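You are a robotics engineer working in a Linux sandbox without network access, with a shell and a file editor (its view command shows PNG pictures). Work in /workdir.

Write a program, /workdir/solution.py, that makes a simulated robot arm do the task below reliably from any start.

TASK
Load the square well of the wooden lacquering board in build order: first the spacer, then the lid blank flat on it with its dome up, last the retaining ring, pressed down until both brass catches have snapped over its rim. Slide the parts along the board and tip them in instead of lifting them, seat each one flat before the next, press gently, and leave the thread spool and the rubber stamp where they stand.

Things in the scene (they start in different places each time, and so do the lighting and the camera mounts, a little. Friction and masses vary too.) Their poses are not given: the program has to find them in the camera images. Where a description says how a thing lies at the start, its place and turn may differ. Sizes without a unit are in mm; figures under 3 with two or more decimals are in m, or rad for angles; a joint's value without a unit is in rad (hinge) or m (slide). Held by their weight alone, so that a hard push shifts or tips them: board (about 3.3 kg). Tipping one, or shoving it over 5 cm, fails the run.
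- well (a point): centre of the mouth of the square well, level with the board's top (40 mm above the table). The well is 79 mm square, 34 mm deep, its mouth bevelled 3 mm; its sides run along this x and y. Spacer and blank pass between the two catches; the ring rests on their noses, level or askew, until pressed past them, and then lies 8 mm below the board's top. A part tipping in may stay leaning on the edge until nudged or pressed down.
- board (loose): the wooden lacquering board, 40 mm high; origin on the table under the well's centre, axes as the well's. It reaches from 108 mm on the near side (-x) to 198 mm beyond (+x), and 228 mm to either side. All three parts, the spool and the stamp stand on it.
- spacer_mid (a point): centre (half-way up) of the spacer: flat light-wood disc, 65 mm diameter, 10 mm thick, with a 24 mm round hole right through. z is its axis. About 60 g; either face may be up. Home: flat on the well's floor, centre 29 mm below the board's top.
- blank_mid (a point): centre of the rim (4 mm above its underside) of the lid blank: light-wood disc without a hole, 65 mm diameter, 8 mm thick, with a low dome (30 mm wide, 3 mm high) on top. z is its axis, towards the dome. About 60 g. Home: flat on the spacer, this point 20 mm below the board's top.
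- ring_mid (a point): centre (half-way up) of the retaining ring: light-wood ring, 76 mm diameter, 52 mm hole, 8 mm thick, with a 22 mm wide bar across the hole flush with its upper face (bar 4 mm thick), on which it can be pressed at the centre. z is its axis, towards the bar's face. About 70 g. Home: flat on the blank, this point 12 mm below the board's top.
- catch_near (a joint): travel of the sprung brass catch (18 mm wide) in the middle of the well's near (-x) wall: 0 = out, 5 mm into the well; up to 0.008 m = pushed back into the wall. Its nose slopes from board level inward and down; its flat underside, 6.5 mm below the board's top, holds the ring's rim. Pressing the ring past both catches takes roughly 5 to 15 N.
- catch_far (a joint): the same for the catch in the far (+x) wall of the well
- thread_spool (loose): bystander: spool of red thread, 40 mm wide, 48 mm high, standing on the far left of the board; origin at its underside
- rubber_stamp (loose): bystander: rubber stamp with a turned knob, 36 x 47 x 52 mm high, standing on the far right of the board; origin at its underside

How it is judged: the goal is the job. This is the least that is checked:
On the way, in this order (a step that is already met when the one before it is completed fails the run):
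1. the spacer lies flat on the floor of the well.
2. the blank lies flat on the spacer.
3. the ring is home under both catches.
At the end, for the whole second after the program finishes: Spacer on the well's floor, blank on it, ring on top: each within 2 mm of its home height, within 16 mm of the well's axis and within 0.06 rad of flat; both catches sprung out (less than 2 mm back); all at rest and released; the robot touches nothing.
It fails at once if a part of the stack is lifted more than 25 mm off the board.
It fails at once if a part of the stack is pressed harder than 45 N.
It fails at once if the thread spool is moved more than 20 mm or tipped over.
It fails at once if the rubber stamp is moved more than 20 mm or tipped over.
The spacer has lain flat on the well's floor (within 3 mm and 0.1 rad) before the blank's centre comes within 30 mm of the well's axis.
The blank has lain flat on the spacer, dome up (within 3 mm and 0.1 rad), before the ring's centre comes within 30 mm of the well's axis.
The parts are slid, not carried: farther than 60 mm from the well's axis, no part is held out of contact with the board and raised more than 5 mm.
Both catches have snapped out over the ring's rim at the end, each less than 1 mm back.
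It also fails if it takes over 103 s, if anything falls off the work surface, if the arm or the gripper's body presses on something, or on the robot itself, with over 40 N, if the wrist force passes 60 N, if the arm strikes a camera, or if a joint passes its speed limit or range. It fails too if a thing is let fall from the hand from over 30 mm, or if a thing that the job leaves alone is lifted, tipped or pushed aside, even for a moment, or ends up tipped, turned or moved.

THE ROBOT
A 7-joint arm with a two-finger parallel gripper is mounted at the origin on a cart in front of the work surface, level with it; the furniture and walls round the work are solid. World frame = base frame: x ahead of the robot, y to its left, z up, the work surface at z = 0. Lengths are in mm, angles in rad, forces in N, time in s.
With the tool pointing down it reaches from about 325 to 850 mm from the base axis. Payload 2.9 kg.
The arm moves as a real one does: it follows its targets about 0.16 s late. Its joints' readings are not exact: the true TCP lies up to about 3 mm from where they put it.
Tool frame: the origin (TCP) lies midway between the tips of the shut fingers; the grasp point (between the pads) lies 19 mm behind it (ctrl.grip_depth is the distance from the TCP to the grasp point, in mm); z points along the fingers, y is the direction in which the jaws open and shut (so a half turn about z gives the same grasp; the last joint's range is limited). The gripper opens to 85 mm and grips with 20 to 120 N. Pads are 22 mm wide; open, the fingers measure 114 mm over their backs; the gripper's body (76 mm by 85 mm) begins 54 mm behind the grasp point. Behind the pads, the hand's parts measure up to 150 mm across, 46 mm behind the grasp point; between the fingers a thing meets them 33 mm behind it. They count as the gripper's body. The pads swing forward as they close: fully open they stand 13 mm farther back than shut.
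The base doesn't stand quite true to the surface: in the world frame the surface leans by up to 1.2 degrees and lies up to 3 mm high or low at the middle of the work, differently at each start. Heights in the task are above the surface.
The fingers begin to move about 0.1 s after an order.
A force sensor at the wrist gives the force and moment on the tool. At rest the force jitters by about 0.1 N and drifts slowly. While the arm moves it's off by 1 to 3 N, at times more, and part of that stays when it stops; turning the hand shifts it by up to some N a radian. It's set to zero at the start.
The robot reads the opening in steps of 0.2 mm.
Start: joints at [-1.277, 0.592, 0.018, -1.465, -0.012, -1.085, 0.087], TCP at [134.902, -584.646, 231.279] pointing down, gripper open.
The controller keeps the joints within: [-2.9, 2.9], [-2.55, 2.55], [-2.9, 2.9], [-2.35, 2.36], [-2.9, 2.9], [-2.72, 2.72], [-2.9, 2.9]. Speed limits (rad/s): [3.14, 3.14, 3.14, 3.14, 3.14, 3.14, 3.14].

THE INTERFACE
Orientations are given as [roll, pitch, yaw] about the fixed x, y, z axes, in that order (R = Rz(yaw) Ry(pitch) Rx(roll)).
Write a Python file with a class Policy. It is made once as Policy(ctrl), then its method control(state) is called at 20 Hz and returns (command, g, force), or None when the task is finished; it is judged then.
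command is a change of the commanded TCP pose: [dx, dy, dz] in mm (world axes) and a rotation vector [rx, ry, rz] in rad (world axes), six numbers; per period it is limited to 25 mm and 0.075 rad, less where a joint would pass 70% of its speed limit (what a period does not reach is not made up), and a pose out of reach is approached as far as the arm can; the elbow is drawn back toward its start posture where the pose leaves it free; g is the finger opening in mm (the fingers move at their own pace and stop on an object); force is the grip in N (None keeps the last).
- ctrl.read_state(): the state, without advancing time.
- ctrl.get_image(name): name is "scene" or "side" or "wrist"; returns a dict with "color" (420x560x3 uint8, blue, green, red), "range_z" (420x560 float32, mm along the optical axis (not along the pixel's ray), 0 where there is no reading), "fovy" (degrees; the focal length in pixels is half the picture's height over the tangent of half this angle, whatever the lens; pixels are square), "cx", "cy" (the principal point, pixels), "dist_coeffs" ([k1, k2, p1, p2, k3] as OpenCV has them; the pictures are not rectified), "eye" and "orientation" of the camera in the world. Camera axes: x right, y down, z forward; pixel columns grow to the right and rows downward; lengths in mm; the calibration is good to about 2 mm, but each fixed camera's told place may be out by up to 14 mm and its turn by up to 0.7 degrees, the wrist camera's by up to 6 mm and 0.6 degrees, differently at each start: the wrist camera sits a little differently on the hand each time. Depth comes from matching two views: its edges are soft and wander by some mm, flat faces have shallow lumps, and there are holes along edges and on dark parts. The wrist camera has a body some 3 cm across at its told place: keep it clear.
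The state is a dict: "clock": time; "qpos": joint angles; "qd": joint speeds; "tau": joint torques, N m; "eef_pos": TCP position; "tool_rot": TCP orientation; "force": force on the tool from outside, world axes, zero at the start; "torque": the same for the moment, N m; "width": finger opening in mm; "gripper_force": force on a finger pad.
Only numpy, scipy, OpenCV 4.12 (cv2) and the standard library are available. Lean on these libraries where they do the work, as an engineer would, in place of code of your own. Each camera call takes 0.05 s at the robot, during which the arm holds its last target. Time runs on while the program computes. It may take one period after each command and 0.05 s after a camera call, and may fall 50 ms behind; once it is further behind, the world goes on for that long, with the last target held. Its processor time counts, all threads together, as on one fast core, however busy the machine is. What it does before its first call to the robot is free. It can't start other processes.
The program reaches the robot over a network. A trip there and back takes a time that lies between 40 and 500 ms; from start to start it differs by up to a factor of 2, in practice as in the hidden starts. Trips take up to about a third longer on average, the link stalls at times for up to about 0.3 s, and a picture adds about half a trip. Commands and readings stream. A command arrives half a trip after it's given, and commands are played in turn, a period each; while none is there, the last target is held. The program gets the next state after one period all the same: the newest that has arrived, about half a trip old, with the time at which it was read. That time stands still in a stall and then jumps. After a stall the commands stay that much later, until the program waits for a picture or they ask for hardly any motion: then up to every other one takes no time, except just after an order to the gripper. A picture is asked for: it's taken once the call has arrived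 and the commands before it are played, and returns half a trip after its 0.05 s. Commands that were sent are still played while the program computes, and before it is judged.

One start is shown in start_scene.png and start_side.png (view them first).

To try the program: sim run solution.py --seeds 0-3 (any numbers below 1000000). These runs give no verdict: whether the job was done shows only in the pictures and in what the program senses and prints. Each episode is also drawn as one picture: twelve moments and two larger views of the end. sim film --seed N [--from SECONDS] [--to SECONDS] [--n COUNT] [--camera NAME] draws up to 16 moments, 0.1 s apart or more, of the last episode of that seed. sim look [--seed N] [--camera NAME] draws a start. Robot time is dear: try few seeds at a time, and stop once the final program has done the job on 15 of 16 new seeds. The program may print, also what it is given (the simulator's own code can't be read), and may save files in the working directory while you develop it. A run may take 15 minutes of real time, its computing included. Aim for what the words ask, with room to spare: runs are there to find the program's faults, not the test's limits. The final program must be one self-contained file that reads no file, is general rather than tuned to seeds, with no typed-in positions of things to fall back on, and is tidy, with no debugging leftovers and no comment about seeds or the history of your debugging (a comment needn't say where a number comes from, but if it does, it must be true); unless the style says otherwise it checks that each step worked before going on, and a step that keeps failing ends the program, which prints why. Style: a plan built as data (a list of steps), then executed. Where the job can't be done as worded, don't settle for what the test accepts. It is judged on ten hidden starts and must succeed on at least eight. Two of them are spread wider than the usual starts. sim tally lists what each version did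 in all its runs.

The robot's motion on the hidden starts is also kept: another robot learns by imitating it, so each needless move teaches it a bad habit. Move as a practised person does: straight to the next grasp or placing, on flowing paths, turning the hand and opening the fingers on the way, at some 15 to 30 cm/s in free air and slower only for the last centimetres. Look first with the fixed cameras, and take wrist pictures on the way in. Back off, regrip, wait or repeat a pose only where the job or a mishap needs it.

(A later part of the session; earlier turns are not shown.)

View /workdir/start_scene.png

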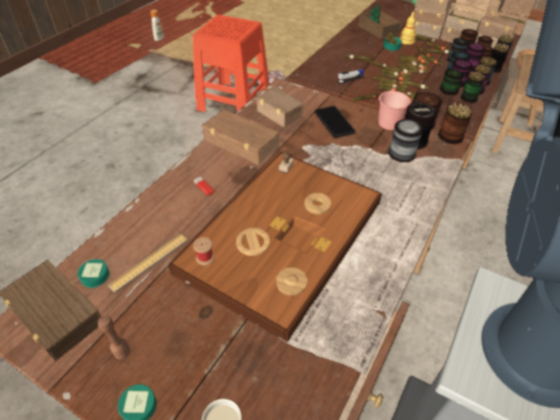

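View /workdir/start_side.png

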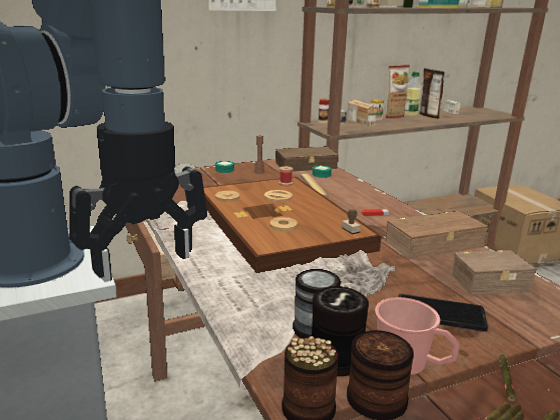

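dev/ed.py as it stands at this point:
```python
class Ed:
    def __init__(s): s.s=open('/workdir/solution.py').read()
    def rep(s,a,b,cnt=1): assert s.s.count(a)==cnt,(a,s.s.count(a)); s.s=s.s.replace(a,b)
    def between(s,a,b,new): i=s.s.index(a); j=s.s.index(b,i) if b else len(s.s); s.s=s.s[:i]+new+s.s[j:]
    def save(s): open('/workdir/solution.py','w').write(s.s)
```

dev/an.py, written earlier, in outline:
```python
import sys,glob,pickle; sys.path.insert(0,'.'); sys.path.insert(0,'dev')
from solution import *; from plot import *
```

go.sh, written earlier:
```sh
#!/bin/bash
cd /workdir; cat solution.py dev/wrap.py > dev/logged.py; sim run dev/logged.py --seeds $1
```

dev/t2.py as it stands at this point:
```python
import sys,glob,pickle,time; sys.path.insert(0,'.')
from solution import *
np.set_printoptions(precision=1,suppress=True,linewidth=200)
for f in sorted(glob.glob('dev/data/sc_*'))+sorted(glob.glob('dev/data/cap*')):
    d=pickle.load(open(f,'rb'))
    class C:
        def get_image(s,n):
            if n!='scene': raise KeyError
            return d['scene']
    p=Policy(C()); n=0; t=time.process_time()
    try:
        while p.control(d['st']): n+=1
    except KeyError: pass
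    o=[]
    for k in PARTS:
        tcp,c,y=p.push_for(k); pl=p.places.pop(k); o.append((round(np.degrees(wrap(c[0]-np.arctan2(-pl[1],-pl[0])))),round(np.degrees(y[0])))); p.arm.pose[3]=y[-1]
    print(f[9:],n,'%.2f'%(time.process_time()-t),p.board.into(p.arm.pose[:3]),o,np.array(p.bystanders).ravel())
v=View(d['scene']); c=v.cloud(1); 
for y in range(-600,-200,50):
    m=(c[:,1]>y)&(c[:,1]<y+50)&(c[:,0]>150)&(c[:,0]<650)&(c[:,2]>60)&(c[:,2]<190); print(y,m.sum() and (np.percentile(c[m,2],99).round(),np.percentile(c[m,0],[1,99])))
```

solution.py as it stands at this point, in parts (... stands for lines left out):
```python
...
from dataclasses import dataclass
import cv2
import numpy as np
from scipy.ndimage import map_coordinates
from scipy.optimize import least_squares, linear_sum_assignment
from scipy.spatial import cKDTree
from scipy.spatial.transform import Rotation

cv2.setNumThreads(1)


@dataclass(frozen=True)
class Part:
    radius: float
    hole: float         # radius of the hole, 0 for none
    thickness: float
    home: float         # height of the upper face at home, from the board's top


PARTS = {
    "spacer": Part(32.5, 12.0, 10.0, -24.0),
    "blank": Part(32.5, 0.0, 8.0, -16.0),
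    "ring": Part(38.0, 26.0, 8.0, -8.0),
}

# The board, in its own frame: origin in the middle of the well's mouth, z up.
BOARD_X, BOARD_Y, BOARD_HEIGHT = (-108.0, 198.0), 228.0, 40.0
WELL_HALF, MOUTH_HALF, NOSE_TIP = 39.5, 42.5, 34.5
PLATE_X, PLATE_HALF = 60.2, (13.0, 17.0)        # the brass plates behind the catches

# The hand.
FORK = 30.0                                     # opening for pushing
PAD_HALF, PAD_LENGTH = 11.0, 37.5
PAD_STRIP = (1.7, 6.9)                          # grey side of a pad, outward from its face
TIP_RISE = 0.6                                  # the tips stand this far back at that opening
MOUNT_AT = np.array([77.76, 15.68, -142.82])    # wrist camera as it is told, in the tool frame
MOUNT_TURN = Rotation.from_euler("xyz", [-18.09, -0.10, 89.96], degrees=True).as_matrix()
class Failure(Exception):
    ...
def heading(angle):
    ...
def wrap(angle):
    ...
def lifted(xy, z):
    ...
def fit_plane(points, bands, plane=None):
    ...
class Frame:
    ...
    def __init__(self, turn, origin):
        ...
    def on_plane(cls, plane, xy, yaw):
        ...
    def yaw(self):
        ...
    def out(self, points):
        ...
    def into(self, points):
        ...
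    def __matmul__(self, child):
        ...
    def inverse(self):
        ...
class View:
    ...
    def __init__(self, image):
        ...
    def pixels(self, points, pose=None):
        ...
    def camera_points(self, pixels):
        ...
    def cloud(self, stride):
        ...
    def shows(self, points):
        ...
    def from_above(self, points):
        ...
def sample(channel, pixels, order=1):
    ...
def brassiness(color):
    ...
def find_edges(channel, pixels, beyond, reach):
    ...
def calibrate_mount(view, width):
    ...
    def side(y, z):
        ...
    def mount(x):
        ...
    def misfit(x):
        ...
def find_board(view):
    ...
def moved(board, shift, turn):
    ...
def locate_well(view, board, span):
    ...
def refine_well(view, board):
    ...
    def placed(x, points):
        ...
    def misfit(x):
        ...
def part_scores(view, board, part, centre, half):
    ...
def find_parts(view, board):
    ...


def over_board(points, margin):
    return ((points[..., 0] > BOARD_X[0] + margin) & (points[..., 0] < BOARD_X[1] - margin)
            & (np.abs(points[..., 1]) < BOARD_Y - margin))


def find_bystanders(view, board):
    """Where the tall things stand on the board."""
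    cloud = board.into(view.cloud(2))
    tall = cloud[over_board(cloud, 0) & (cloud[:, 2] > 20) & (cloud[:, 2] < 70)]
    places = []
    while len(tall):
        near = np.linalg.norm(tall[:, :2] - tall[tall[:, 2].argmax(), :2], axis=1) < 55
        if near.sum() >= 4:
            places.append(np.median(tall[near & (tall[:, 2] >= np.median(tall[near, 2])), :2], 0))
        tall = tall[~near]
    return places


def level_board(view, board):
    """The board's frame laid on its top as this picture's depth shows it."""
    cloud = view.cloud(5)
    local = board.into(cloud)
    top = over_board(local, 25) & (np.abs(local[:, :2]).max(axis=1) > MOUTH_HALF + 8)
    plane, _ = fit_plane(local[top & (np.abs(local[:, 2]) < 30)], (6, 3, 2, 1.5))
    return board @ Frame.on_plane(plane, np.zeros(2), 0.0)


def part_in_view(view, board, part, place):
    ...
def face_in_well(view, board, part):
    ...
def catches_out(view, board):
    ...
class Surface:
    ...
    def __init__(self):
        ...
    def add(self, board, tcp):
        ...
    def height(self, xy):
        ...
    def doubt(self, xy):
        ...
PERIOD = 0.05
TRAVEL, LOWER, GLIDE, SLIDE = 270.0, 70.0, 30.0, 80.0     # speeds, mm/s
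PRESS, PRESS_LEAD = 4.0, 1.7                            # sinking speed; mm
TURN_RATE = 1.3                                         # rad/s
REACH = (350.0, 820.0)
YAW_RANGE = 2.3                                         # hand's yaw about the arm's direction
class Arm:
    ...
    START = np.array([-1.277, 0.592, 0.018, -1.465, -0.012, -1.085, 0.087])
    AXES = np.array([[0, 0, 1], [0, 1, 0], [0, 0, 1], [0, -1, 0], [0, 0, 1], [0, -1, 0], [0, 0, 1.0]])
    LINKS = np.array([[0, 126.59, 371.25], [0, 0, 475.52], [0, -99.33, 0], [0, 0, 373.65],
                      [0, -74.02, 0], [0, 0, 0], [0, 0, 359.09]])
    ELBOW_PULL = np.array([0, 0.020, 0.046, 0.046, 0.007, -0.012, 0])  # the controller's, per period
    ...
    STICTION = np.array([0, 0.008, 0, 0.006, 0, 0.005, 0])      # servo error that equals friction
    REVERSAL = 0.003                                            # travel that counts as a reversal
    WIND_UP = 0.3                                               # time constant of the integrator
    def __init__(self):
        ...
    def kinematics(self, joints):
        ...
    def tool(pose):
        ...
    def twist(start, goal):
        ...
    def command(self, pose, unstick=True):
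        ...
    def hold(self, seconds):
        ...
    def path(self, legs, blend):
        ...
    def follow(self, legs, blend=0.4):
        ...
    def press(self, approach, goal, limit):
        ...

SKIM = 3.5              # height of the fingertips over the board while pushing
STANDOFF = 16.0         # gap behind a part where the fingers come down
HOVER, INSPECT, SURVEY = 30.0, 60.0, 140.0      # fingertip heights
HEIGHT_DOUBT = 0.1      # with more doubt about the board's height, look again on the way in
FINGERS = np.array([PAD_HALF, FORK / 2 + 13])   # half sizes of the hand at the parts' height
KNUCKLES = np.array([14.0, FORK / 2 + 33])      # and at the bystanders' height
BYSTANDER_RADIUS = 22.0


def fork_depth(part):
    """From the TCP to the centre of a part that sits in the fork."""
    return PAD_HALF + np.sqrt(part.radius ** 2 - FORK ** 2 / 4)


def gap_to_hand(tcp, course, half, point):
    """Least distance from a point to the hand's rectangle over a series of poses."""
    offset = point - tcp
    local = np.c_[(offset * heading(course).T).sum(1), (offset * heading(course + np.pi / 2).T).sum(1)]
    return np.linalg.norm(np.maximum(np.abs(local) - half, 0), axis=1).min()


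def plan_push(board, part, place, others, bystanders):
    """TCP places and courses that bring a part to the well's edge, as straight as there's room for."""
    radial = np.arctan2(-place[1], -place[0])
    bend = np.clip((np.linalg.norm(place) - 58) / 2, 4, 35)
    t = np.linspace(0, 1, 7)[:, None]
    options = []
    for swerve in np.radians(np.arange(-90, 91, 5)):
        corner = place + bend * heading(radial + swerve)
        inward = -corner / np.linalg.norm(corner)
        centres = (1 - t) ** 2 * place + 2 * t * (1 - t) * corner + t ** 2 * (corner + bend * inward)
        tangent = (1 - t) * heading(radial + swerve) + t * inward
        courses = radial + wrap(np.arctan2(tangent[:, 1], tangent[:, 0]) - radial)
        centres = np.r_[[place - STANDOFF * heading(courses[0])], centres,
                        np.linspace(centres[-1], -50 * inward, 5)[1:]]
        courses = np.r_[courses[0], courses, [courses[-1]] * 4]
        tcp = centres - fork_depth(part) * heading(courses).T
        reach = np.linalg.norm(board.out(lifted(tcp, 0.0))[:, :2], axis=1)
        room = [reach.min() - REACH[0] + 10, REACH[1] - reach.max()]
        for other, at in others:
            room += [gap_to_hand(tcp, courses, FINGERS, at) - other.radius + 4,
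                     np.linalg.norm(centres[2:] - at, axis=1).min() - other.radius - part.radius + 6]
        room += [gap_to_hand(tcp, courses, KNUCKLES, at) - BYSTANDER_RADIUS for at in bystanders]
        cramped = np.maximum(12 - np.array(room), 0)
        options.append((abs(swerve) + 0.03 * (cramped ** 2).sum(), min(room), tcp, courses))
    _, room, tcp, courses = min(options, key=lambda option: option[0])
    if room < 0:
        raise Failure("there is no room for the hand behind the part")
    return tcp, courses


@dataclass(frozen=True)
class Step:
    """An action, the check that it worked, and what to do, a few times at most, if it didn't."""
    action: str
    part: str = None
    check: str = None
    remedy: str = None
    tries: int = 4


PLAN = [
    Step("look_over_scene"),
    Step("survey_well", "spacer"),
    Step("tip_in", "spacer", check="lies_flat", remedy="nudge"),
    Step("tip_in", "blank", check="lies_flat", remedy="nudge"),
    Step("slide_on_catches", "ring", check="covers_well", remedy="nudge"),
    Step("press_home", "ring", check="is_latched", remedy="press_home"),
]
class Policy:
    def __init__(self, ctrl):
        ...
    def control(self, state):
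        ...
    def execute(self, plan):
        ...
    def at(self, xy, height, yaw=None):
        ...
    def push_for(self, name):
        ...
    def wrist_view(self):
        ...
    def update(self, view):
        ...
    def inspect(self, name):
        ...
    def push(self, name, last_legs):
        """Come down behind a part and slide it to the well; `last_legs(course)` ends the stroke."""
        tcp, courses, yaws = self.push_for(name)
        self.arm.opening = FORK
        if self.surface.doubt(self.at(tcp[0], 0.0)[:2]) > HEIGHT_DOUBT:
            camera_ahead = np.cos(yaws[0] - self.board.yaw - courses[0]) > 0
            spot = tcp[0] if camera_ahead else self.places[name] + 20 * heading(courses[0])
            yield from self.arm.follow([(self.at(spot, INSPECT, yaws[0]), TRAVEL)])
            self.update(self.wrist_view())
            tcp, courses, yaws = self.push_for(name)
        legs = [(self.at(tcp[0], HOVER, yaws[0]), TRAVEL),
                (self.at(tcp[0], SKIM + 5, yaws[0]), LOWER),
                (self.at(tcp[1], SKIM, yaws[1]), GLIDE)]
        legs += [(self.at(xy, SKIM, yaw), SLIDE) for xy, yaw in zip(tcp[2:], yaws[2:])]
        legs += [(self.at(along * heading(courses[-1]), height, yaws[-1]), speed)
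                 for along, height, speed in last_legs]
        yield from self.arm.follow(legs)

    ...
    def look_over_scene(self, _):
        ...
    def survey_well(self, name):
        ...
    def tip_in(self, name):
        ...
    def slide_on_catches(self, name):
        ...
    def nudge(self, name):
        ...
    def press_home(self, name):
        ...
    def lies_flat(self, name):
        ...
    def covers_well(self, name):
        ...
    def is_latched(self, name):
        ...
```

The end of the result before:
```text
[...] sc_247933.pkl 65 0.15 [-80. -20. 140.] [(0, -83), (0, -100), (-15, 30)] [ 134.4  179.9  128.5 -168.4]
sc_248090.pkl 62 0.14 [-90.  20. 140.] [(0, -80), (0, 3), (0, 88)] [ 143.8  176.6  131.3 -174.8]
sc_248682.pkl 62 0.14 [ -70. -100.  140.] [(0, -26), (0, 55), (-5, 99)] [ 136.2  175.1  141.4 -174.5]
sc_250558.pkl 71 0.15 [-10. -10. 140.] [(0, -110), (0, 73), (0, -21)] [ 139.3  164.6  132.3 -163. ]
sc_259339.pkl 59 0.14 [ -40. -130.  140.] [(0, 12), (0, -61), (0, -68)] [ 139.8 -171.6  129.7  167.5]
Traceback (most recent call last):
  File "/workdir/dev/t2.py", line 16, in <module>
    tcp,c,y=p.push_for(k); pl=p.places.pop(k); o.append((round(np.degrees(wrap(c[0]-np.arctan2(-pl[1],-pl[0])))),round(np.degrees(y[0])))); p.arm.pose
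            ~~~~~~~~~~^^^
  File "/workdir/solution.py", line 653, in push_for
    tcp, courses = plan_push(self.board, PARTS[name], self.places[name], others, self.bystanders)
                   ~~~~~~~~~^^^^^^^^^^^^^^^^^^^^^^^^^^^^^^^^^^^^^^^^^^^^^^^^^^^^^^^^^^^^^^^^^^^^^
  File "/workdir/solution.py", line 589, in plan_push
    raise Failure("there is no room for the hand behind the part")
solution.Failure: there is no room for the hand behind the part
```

```bash
cd /workdir; python3 - <<'E'
import sys,pickle; sys.path.insert(0,'.')
from solution import *
v=View(pickle.load(open('dev/data/sc_270903.pkl','rb'))['scene']); b=find_board(v); print(find_bystanders(v,b),find_parts(v,b))
c=b.into(v.cloud(2)); t=c[over_board(c,0)&(c[:,2]>20)&(c[:,2]<70)]; print(t[abs(t[:,1])<130].round())
E
```

```text
[array([131.99780107, 168.27021418]), array([ 137.22421448, -179.75168246])] {'blank': array([103.5, -15. ]), 'spacer': array([22.5, 85.5]), 'ring': array([  73.5, -124.5])}
[]
```

```bash
cd /workdir; sed 's/^    _, room, tcp, courses = min(options.*/    print(part,[(a,round(float(o[0]),1),round(float(o[1]))) for a,o in zip(range(-90,91,5),options)][::2])\n&/' solution.py > /tmp/s2.py; python3 - <<'E'
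import sys,pickle; sys.path.insert(0,'/tmp')
from s2 import *
v=View(pickle.load(open('dev/data/sc_270903.pkl','rb'))['scene']); b=find_board(v); B,P=find_bystanders(v,b),find_parts(v,b)
for k in PARTS:
    p=P.pop(k); plan_push(b,PARTS[k],p,[(PARTS[o],a) for o,a in P.items()],B)
E
```

```text
Part(radius=32.5, hole=12.0, thickness=10.0, home=-24.0) [(-90, 1.6, 33), (-80, 1.4, 32), (-70, 1.2, 31), (-60, 1.0, 36), (-50, 0.9, 43), (-40, 0.7, 45), (-30, 0.5, 44), (-20, 0.3, 39), (-10, 0.2, 32), (0, 0.0, 31), (10, 0.2, 36), (20, 0.3, 47), (30, 0.5, 47), (40, 0.7, 46), (50, 0.9, 45), (60, 1.0, 44), (70, 1.2, 44), (80, 1.4, 43), (90, 1.6, 43)]
Part(radius=32.5, hole=0.0, thickness=8.0, home=-16.0) [(-90, 1.6, 12), (-80, 1.9, 8), (-70, 1.8, 8), (-60, 1.0, 13), (-50, 0.9, 22), (-40, 0.7, 33), (-30, 0.5, 43), (-20, 0.3, 49), (-10, 0.2, 50), (0, 0.0, 48), (10, 0.2, 46), (20, 0.3, 41), (30, 0.5, 37), (40, 0.7, 34), (50, 0.9, 31), (60, 1.0, 29), (70, 1.2, 28), (80, 1.4, 28), (90, 1.6, 28)]
Part(radius=38.0, hole=26.0, thickness=8.0, home=-8.0) [(-90, 16.3, -10), (-80, 9.8, -5), (-70, 5.3, 0), (-60, 7.8, -3), (-50, 6.4, -2), (-40, 9.2, -5), (-30, 11.1, -7), (-20, 26.4, -17), (-10, 34.9, -22), (0, 26.9, -18), (10, 21.2, -15), (20, 20.0, -14), (30, 22.8, -15), (40, 30.3, -19), (50, 35.6, -22), (60, 21.5, -14), (70, 10.9, -6), (80, 10.9, -6), (90, 7.0, -2)]
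```

```bash
cd /workdir; python3 - <<'E'
import sys; sys.path.insert(0,'dev')
from ed import Ed
e=Ed()
e.between("def plan_push(","@dataclass(frozen=True)\nclass Step",'''def push_path(part, place, swerve, bend, standoff):
    """Part centres and courses of a push that sets off askew and then curves round to the well."""
    radial = np.arctan2(-place[1], -place[0])
    corner = place + bend * heading(radial + swerve)
    inward = -corner / np.linalg.norm(corner)
    after = np.clip(np.linalg.norm(corner) - 58, 2, bend)
    t = np.linspace(0, 1, 9)[:, None]
    curve = (1 - t) ** 2 * place + 2 * t * (1 - t) * corner + t ** 2 * (corner + after * inward)
    tangent = (1 - t) * bend * heading(radial + swerve) + t * after * inward
    courses = radial + wrap(np.arctan2(tangent[:, 1], tangent[:, 0]) - radial)
    return (np.r_[[place - standoff * heading(courses[0])], curve,
                  np.linspace(curve[-1], -55 * inward, 5)[1:]],
            np.r_[courses[0], courses, [courses[-1]] * 4])


def plan_push(board, part, place, others, bystanders):
    """TCP places and courses that bring a part to the well's edge, as straight as there's room for."""
    bend = np.clip((np.linalg.norm(place) - 58) / 2, 4, 30)
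    shapes = sorted((abs(swerve) + 0.3 * stretch + 0.5 * tight, swerve, bend * (1 + stretch),
                     STANDOFF * (1 - tight / 2))
                    for swerve in np.radians(np.arange(-100, 101, 10))
                    for stretch in (0, 1) for tight in (0, 1))
    best = (np.inf,)
    for awkward, *shape in shapes:
        if awkward > best[0]:
            break
        centres, courses = push_path(part, place, *shape)
        if not over_board(centres, 18).all():
            continue
        tcp = centres - fork_depth(part) * heading(courses).T
        reach = np.linalg.norm(board.out(lifted(tcp, 0.0))[:, :2], axis=1)
        room = [reach.min() - REACH[0] + 10, REACH[1] - reach.max()]
        for thing, at in others + bystanders:
            passing = np.linalg.norm(centres[1:] - at, axis=1)
            room += [gap_to_hand(tcp, courses, FINGERS, at) - thing.radius,
                     passing.min() - thing.radius - part.radius + 6]
        room += [gap_to_hand(tcp, courses, KNUCKLES, at) - thing.top for thing, at in bystanders]
        cost = awkward + 0.03 * (np.maximum(12 - np.array(room), 0) ** 2).sum()
        if min(room) > 0 and cost < best[0]:
            best = (cost, tcp, courses)
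    if best[0] == np.inf:
        raise Failure("there is no room for the hand behind the part")
    return best[1:]


''')
e.rep("BYSTANDER_RADIUS = 22.0\n","")
e.rep("# The board, in its own frame",'''
@dataclass(frozen=True)
class Bystander:
    radius: float       # at its foot
    top: float          # radius at its top


SPOOL, STAMP = Bystander(20.0, 20.0), Bystander(25.0, 12.0)

# The board, in its own frame''')
e.between("def find_bystanders","def level_board",'''def find_bystanders(view, board):
    """The tall things on the board with their places: the spool on the left, the stamp on the right."""
    cloud = board.into(view.cloud(2))
    tall = cloud[over_board(cloud, 0) & (cloud[:, 2] > 20) & (cloud[:, 2] < 70)]
    found = []
    while len(tall):
        near = np.linalg.norm(tall[:, :2] - tall[tall[:, 2].argmax(), :2], axis=1) < 55
        if near.sum() >= 4:
            place = np.median(tall[near & (tall[:, 2] >= np.median(tall[near, 2])), :2], axis=0)
            found.append((SPOOL if place[1] > 0 else STAMP, place))
        tall = tall[~near]
    return found


''')
e.rep("(self.at(tcp[1], SKIM, yaws[1]), GLIDE)]","(self.at(tcp[1], SKIM, yaws[1]), GLIDE * np.linalg.norm(tcp[1] - tcp[0]) / STANDOFF)]")
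e.save()
E
sed -i 's/np.array(p.bystanders).ravel())/[round(min(np.linalg.norm(a-b[1])-PARTS[k].radius for k,a in P0.items())) for b in p.bystanders],round(min(np.linalg.norm(a-b) for a in P0.values() for b in P0.values() if a is not b)))/; s/^    o=\[\]/    o=[]; P0=dict(p.places)/' dev/t2.py
OMP_NUM_THREADS=1 python3 dev/t2.py 2>&1 | cut -c1-150
```

```text
sc_215209.pkl 53 0.12 [ -20. -130.  140.] [(0, -6), (0, -94), (0, -102)] [119, 100] 223
sc_216723.pkl 66 0.12 [-80. -20. 140.] [(0, -79), (0, -92), (0, -38)] [167, 60] 137
sc_217524.pkl 63 0.11 [  0.  -0. 140.] [(0, -112), (0, -79), (0, -27)] [147, 85] 143
sc_219089.pkl 52 0.12 [ -60. -110.  140.] [(0, -25), (60, 1), (0, -113)] [73, 49] 98
sc_221546.pkl 49 0.10 [ -50. -120.  140.] [(0, -1), (0, 75), (0, 102)] [138, 122] 203
sc_225566.pkl 65 0.12 [-80. -20. 140.] [(0, -95), (0, 15), (0, 61)] [74, 143] 198
sc_228448.pkl 55 0.11 [-10. -90. 140.] [(0, 37), (0, 88), (0, 106)] [68, 71] 133
sc_229318.pkl 60 0.11 [ -30. -140.  140.] [(0, 5), (0, -54), (0, 53)] [61, 76] 101
sc_233106.pkl 59 0.11 [ -40. -130.  140.] [(0, -16), (0, 65), (0, 58)] [69, 139] 192
sc_233412.pkl 49 0.11 [  10. -120.  140.] [(0, 14), (0, 94), (0, 92)] [82, 110] 142
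sc_234664.pkl 69 0.12 [-110.   50.  140.] [(0, -62), (0, -102), (0, 8)] [146, 155] 200
sc_235537.pkl 58 0.11 [ -30. -130.  140.] [(0, 23), (0, 111), (10, -33)] [122, 72] 117
sc_237224.pkl 61 0.11 [-60. -20. 140.] [(0, -83), (0, 9), (0, -71)] [132, 117] 197
sc_240383.pkl 53 0.10 [-50. -50. 140.] [(-10, 50), (0, 98), (0, -3)] [76, 91] 138
sc_242455.pkl 51 0.10 [-80. -20. 140.] [(0, -95), (0, 38), (0, -76)] [91, 74] 127
sc_242544.pkl 63 0.11 [-60.  -0. 140.] [(0, -103), (0, -97), (0, 3)] [95, 147] 202
sc_242625.pkl 54 0.11 [-10.  10. 140.] [(0, -121), (0, 21), (0, 99)] [81, 171] 176
sc_243129.pkl 55 0.11 [-50. -90. 140.] [(10, 72), (0, 24), (0, 79)] [58, 111] 108
sc_247933.pkl 65 0.13 [-80. -20. 140.] [(0, -83), (-60, 20), (-20, 25)] [57, 100] 99
sc_248090.pkl 62 0.12 [-90.  20. 140.] [(0, -80), (0, 3), (0, 88)] [139, 93] 185
sc_248682.pkl 62 0.12 [ -70. -100.  140.] [(0, -26), (0, 55), (0, 104)] [87, 69] 121
sc_250558.pkl 71 0.12 [-10. -10. 140.] [(0, -110), (0, 73), (0, -21)] [76, 92] 164
sc_259339.pkl 59 0.11 [ -40. -130.  140.] [(0, 12), (0, -61), (0, -68)] [83, 140] 158
sc_270903.pkl 64 0.12 [-40.  -0. 140.] [(0, -108), (0, -10), (-50, -111)] [104, 46] 114
cap_0_22850.pkl 64 0.12 [-100.   50.  140.] [(0, -72), (0, 59), (0, 116)] [81, 88] 140
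cap_1_22948.pkl 59 0.11 [-80. -30. 140.] [(0, -91), (-20, 1), (0, 61)] [61, 73] 101
cap_2_27242.pkl 57 0.10 [-80. -30. 140.] [(-10, -63), (0, -10), (0, 78)] [79, 68] 108
cap_3_23983.pkl 54 0.10 [-50. -20. 140.] [(0, -95), (0, 20), (0, -66)] [87, 109] 156
-600 (np.float64(102.0), array([295.8, 550.2]))
-550 (np.float64(105.0), array([379.9, 531. ]))
-500 (np.float64(103.0), array([394.6, 472.3]))
-450 (np.float64(98.0), array([395.1, 461.2]))
-400 0
-350 (np.float64(61.0), array([578.6, 582.7]))
-300 (np.float64(82.0), array([569.7, 589.7]))
-250 0
```

```bash
cd /workdir; dev/go.sh 9-10; python3 dev/an.py 242544 237224
```

View /workdir/pics/v.png

```text
seed 9: ran (27.58 s, 0.05 s of it while the program computed)
  peaks (forces smoothed over 0.04 s; joint_speed as a share of its limit): {'wrist_N': 10.74, 'joint_speed': 0.35}
  printed:
      t=8.9 spacer face [ 8.0000e-03 -0.0000e+00 -2.4107e+01] well [475.1  33.6  38.9]
      t=14.8 blank face [-2.0000e-03 -4.0000e-03 -1.6057e+01] well [474.9  33.5  38.9]
      t=21.6 ring face [ 0.215 -0.014 -1.577] well [475.   33.7  38.9]
      t=26.2 ring face [-2.000e-03 -0.000e+00 -8.007e+00] well [475.4  33.6  38.9]
    Done: the stack is seated and both catches hold the ring.
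    key 242544
seed 10: ran (32.37 s, 0.12 s of it while the program computed)
  peaks (forces smoothed over 0.04 s; joint_speed as a share of its limit): {'wrist_N': 22.61, 'joint_speed': 0.46}
  printed:
      t=10.1 spacer face [ 2.0000e-03 -1.0000e-03 -2.4051e+01] well [534.7  -8.4  41.9]
      t=16.3 blank face [-1.0000e-03 -1.0000e-03 -1.5948e+01] well [534.1  -8.6  41.9]
      t=22.8 ring face [3.000e-03 2.200e-02 7.588e+00] well [534.   -8.7  41.8]
      t=31.0 ring face [ 4.000e-03 -2.000e-03 -8.047e+00] well [534.   -8.5  42. ]
    Done: the stack is seated and both catches hold the ring.
    key 237224
seed 9 drawn, picture: /workdir/pics/film_34_9.png
seed 10 drawn, picture: /workdir/pics/film_34_10.png
2 run
242544 0 cpu 0.10 [469.86  42.28  38.33] [ 0.55 -0.13] -0.72 {'blank': [16.5, 160.5], 'spacer': [-25.5, -121.5], 'ring': [150.0, 9.0]}
242544 63 cpu 0.08 [474.83  33.08  38.53] [1.04 0.59] -1.34 {'blank': [16.5, 160.5], 'spacer': [-27.0, -121.5], 'ring': [150.0, 9.0]}
242544 82 cpu 0.01 [474.82  33.08  38.42] [1.04 0.65] -1.34 {'blank': [16.5, 160.5], 'spacer': [-25.5, -121.5], 'ring': [150.0, 9.0]}
242544 157 cpu 0.03 [475.07  33.61  38.91] [1.01 0.66] -1.33 {'blank': [16.5, 160.5], 'ring': [150.0, 9.0]}
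242544 182 cpu 0.02 [475.09  33.62  39.83] [1.01 0.72] -1.33 {'blank': [15.0, 160.5], 'ring': [150.0, 9.0]}
242544 263 cpu 0.03 [474.92  33.46  38.9 ] [0.99 0.65] -1.33 {'ring': [150.0, 9.0]}
242544 298 cpu 0.02 [474.51  35.34  38.03] [0.75 0.32] -1.28 {'ring': [154.5, 7.5]}
242544 387 cpu 0.02 [475.01  33.69  38.89] [0.65 0.4 ] -1.37 {}
242544 474 cpu 0.03 [475.4   33.64  38.88] [0.63 0.39] -1.17 {}
mount [ 2.13 -3.78  1.58] [-0.02 -0.03  0.14]
237224 0 cpu 0.10 [535.31  -1.08  41.58] [ 0.36 -0.73] 10.5 {'blank': [118.5, -3.0], 'spacer': [-9.0, -153.0], 'ring': [-24.0, 159.0]}
237224 61 cpu 0.10 [534.31  -8.25  42.35] [ 0.97 -0.56] 10.02 {'blank': [115.5, -3.0], 'spacer': [-9.0, -153.0], 'ring': [-24.0, 159.0]}
237224 81 cpu 0.02 [534.31  -8.25  42.  ] [ 0.96 -0.51] 10.02 {'blank': [115.5, -3.0], 'spacer': [-6.0, -154.5], 'ring': [-24.0, 159.0]}
237224 164 cpu 0.03 [534.65  -8.36  41.95] [ 0.99 -0.51] 10.01 {'blank': [115.5, -3.0], 'ring': [-24.0, 159.0]}
237224 197 cpu 0.02 [534.03  -7.8   41.7 ] [ 1.04 -0.53] 10.02 {'blank': [117.0, -3.0], 'ring': [-24.0, 159.0]}
237224 271 cpu 0.03 [534.11  -8.56  41.85] [ 0.96 -0.5 ] 10.0 {'ring': [-24.0, 159.0]}
237224 301 cpu 0.02 [534.12  -8.57  42.21] [ 0.89 -0.41] 10.0 {'ring': [-25.5, 157.5]}
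237224 386 cpu 0.02 [534.    -8.69  41.81] [ 0.96 -0.46] 10.0 {}
237224 540 cpu 0.03 [533.99  -8.54  41.96] [ 0.98 -0.51] 10.0 {}
mount [ 5.22  1.41 -2.49] [-0.43  0.04  0.02]
```

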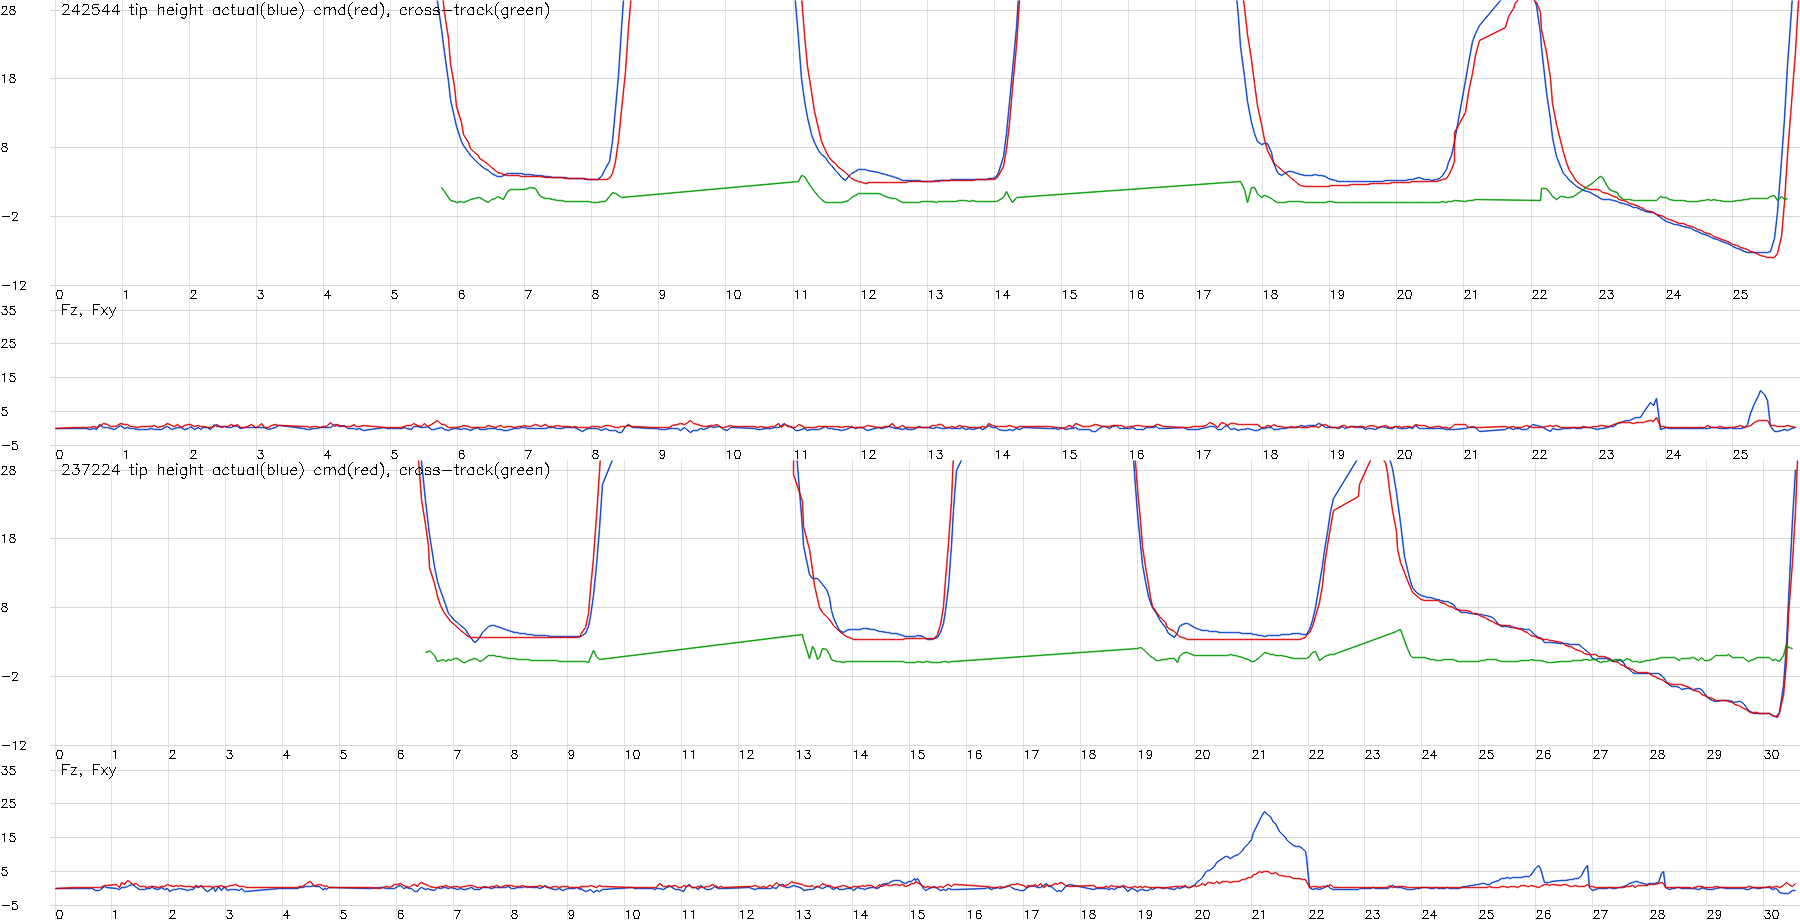

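```bash
cd /workdir; sim film --seed 10 --from 19.4 --to 24 --n 12 --camera wrist; ls -t pics | head -2
```

```text
picture: /workdir/pics/part_0_10.png
part_0_10.png
v.png
```

View /workdir/pics/part_0_10.png

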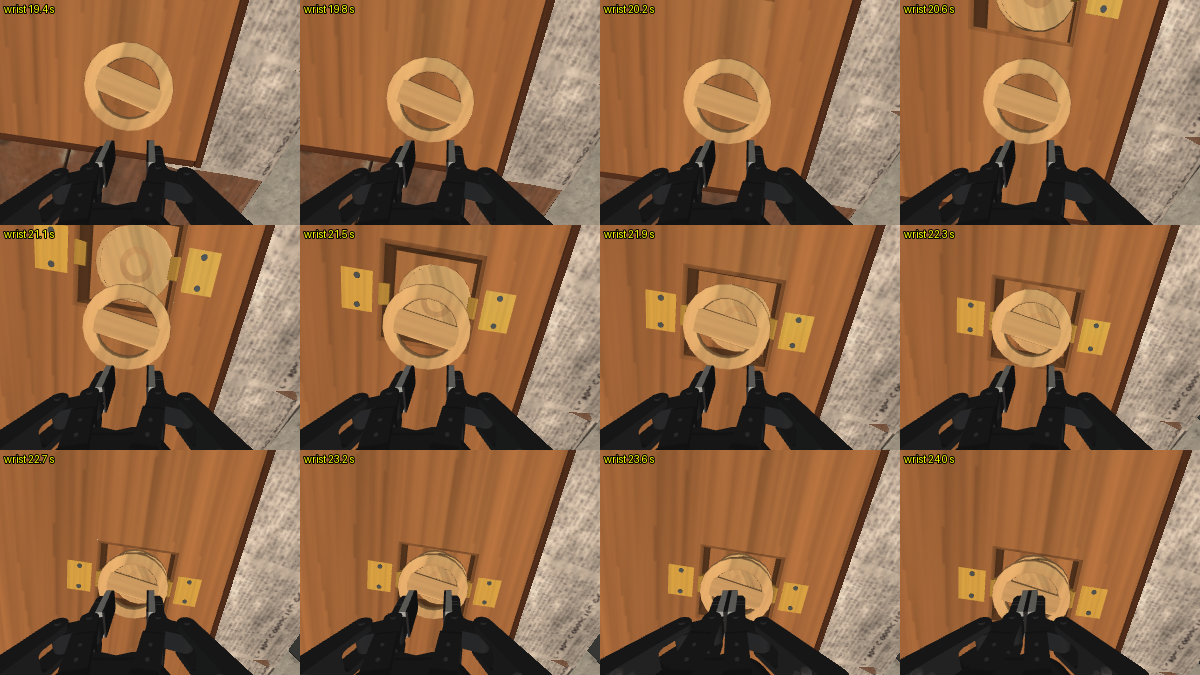

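```bash
cd /workdir; cat > dev/v9.py <<'E'
import sys; sys.path.insert(0,'dev')
from an import *
d=pickle.load(open('dev/data/cap_0_22850.pkl','rb')); st=d['st']
v=View(d['wrist']); m=calibrate_mount(v,st['width']); print(m.origin-MOUNT_AT); v.pose=m
z,x=np.mgrid[-50:10:.1,-25:25:.1]; o=[]
for y in (-st['width']/2,st['width']/2):
    a=v.from_above(np.stack([x,x*0+y,z],-1)).astype(np.uint8)
    for k in range(-50,10,5): cv2.line(a,(0,(k+50)*10),(30,(k+50)*10),(0,255,0)); cv2.putText(a,str(k),(30,(k+50)*10),0,.5,(0,0,255))
    for k in(-11,0,11): cv2.line(a,((k+25)*10,0),((k+25)*10,600),(0,255,0))
    o.append(a)
o.append(cv2.resize(d['side']['color'][205:305,60:220],None,fx=6,fy=6,interpolation=cv2.INTER_CUBIC))
cv2.imwrite('pics/v.png',np.hstack(o))
E
python3 dev/v9.py
```

View /workdir/pics/v.png

```text
Traceback (most recent call last):
  File "/workdir/dev/v9.py", line 4, in <module>
    v=View(d['wrist']); m=calibrate_mount(v,st['width']); print(m.origin-MOUNT_AT); v.pose=m
                          ~~~~~~~~~~~~~~~^^^^^^^^^^^^^^^
  File "/workdir/solution.py", line 233, in calibrate_mount
    raise Failure("the finger pads are not to be made out in the wrist picture")
solution.Failure: the finger pads are not to be made out in the wrist picture
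```

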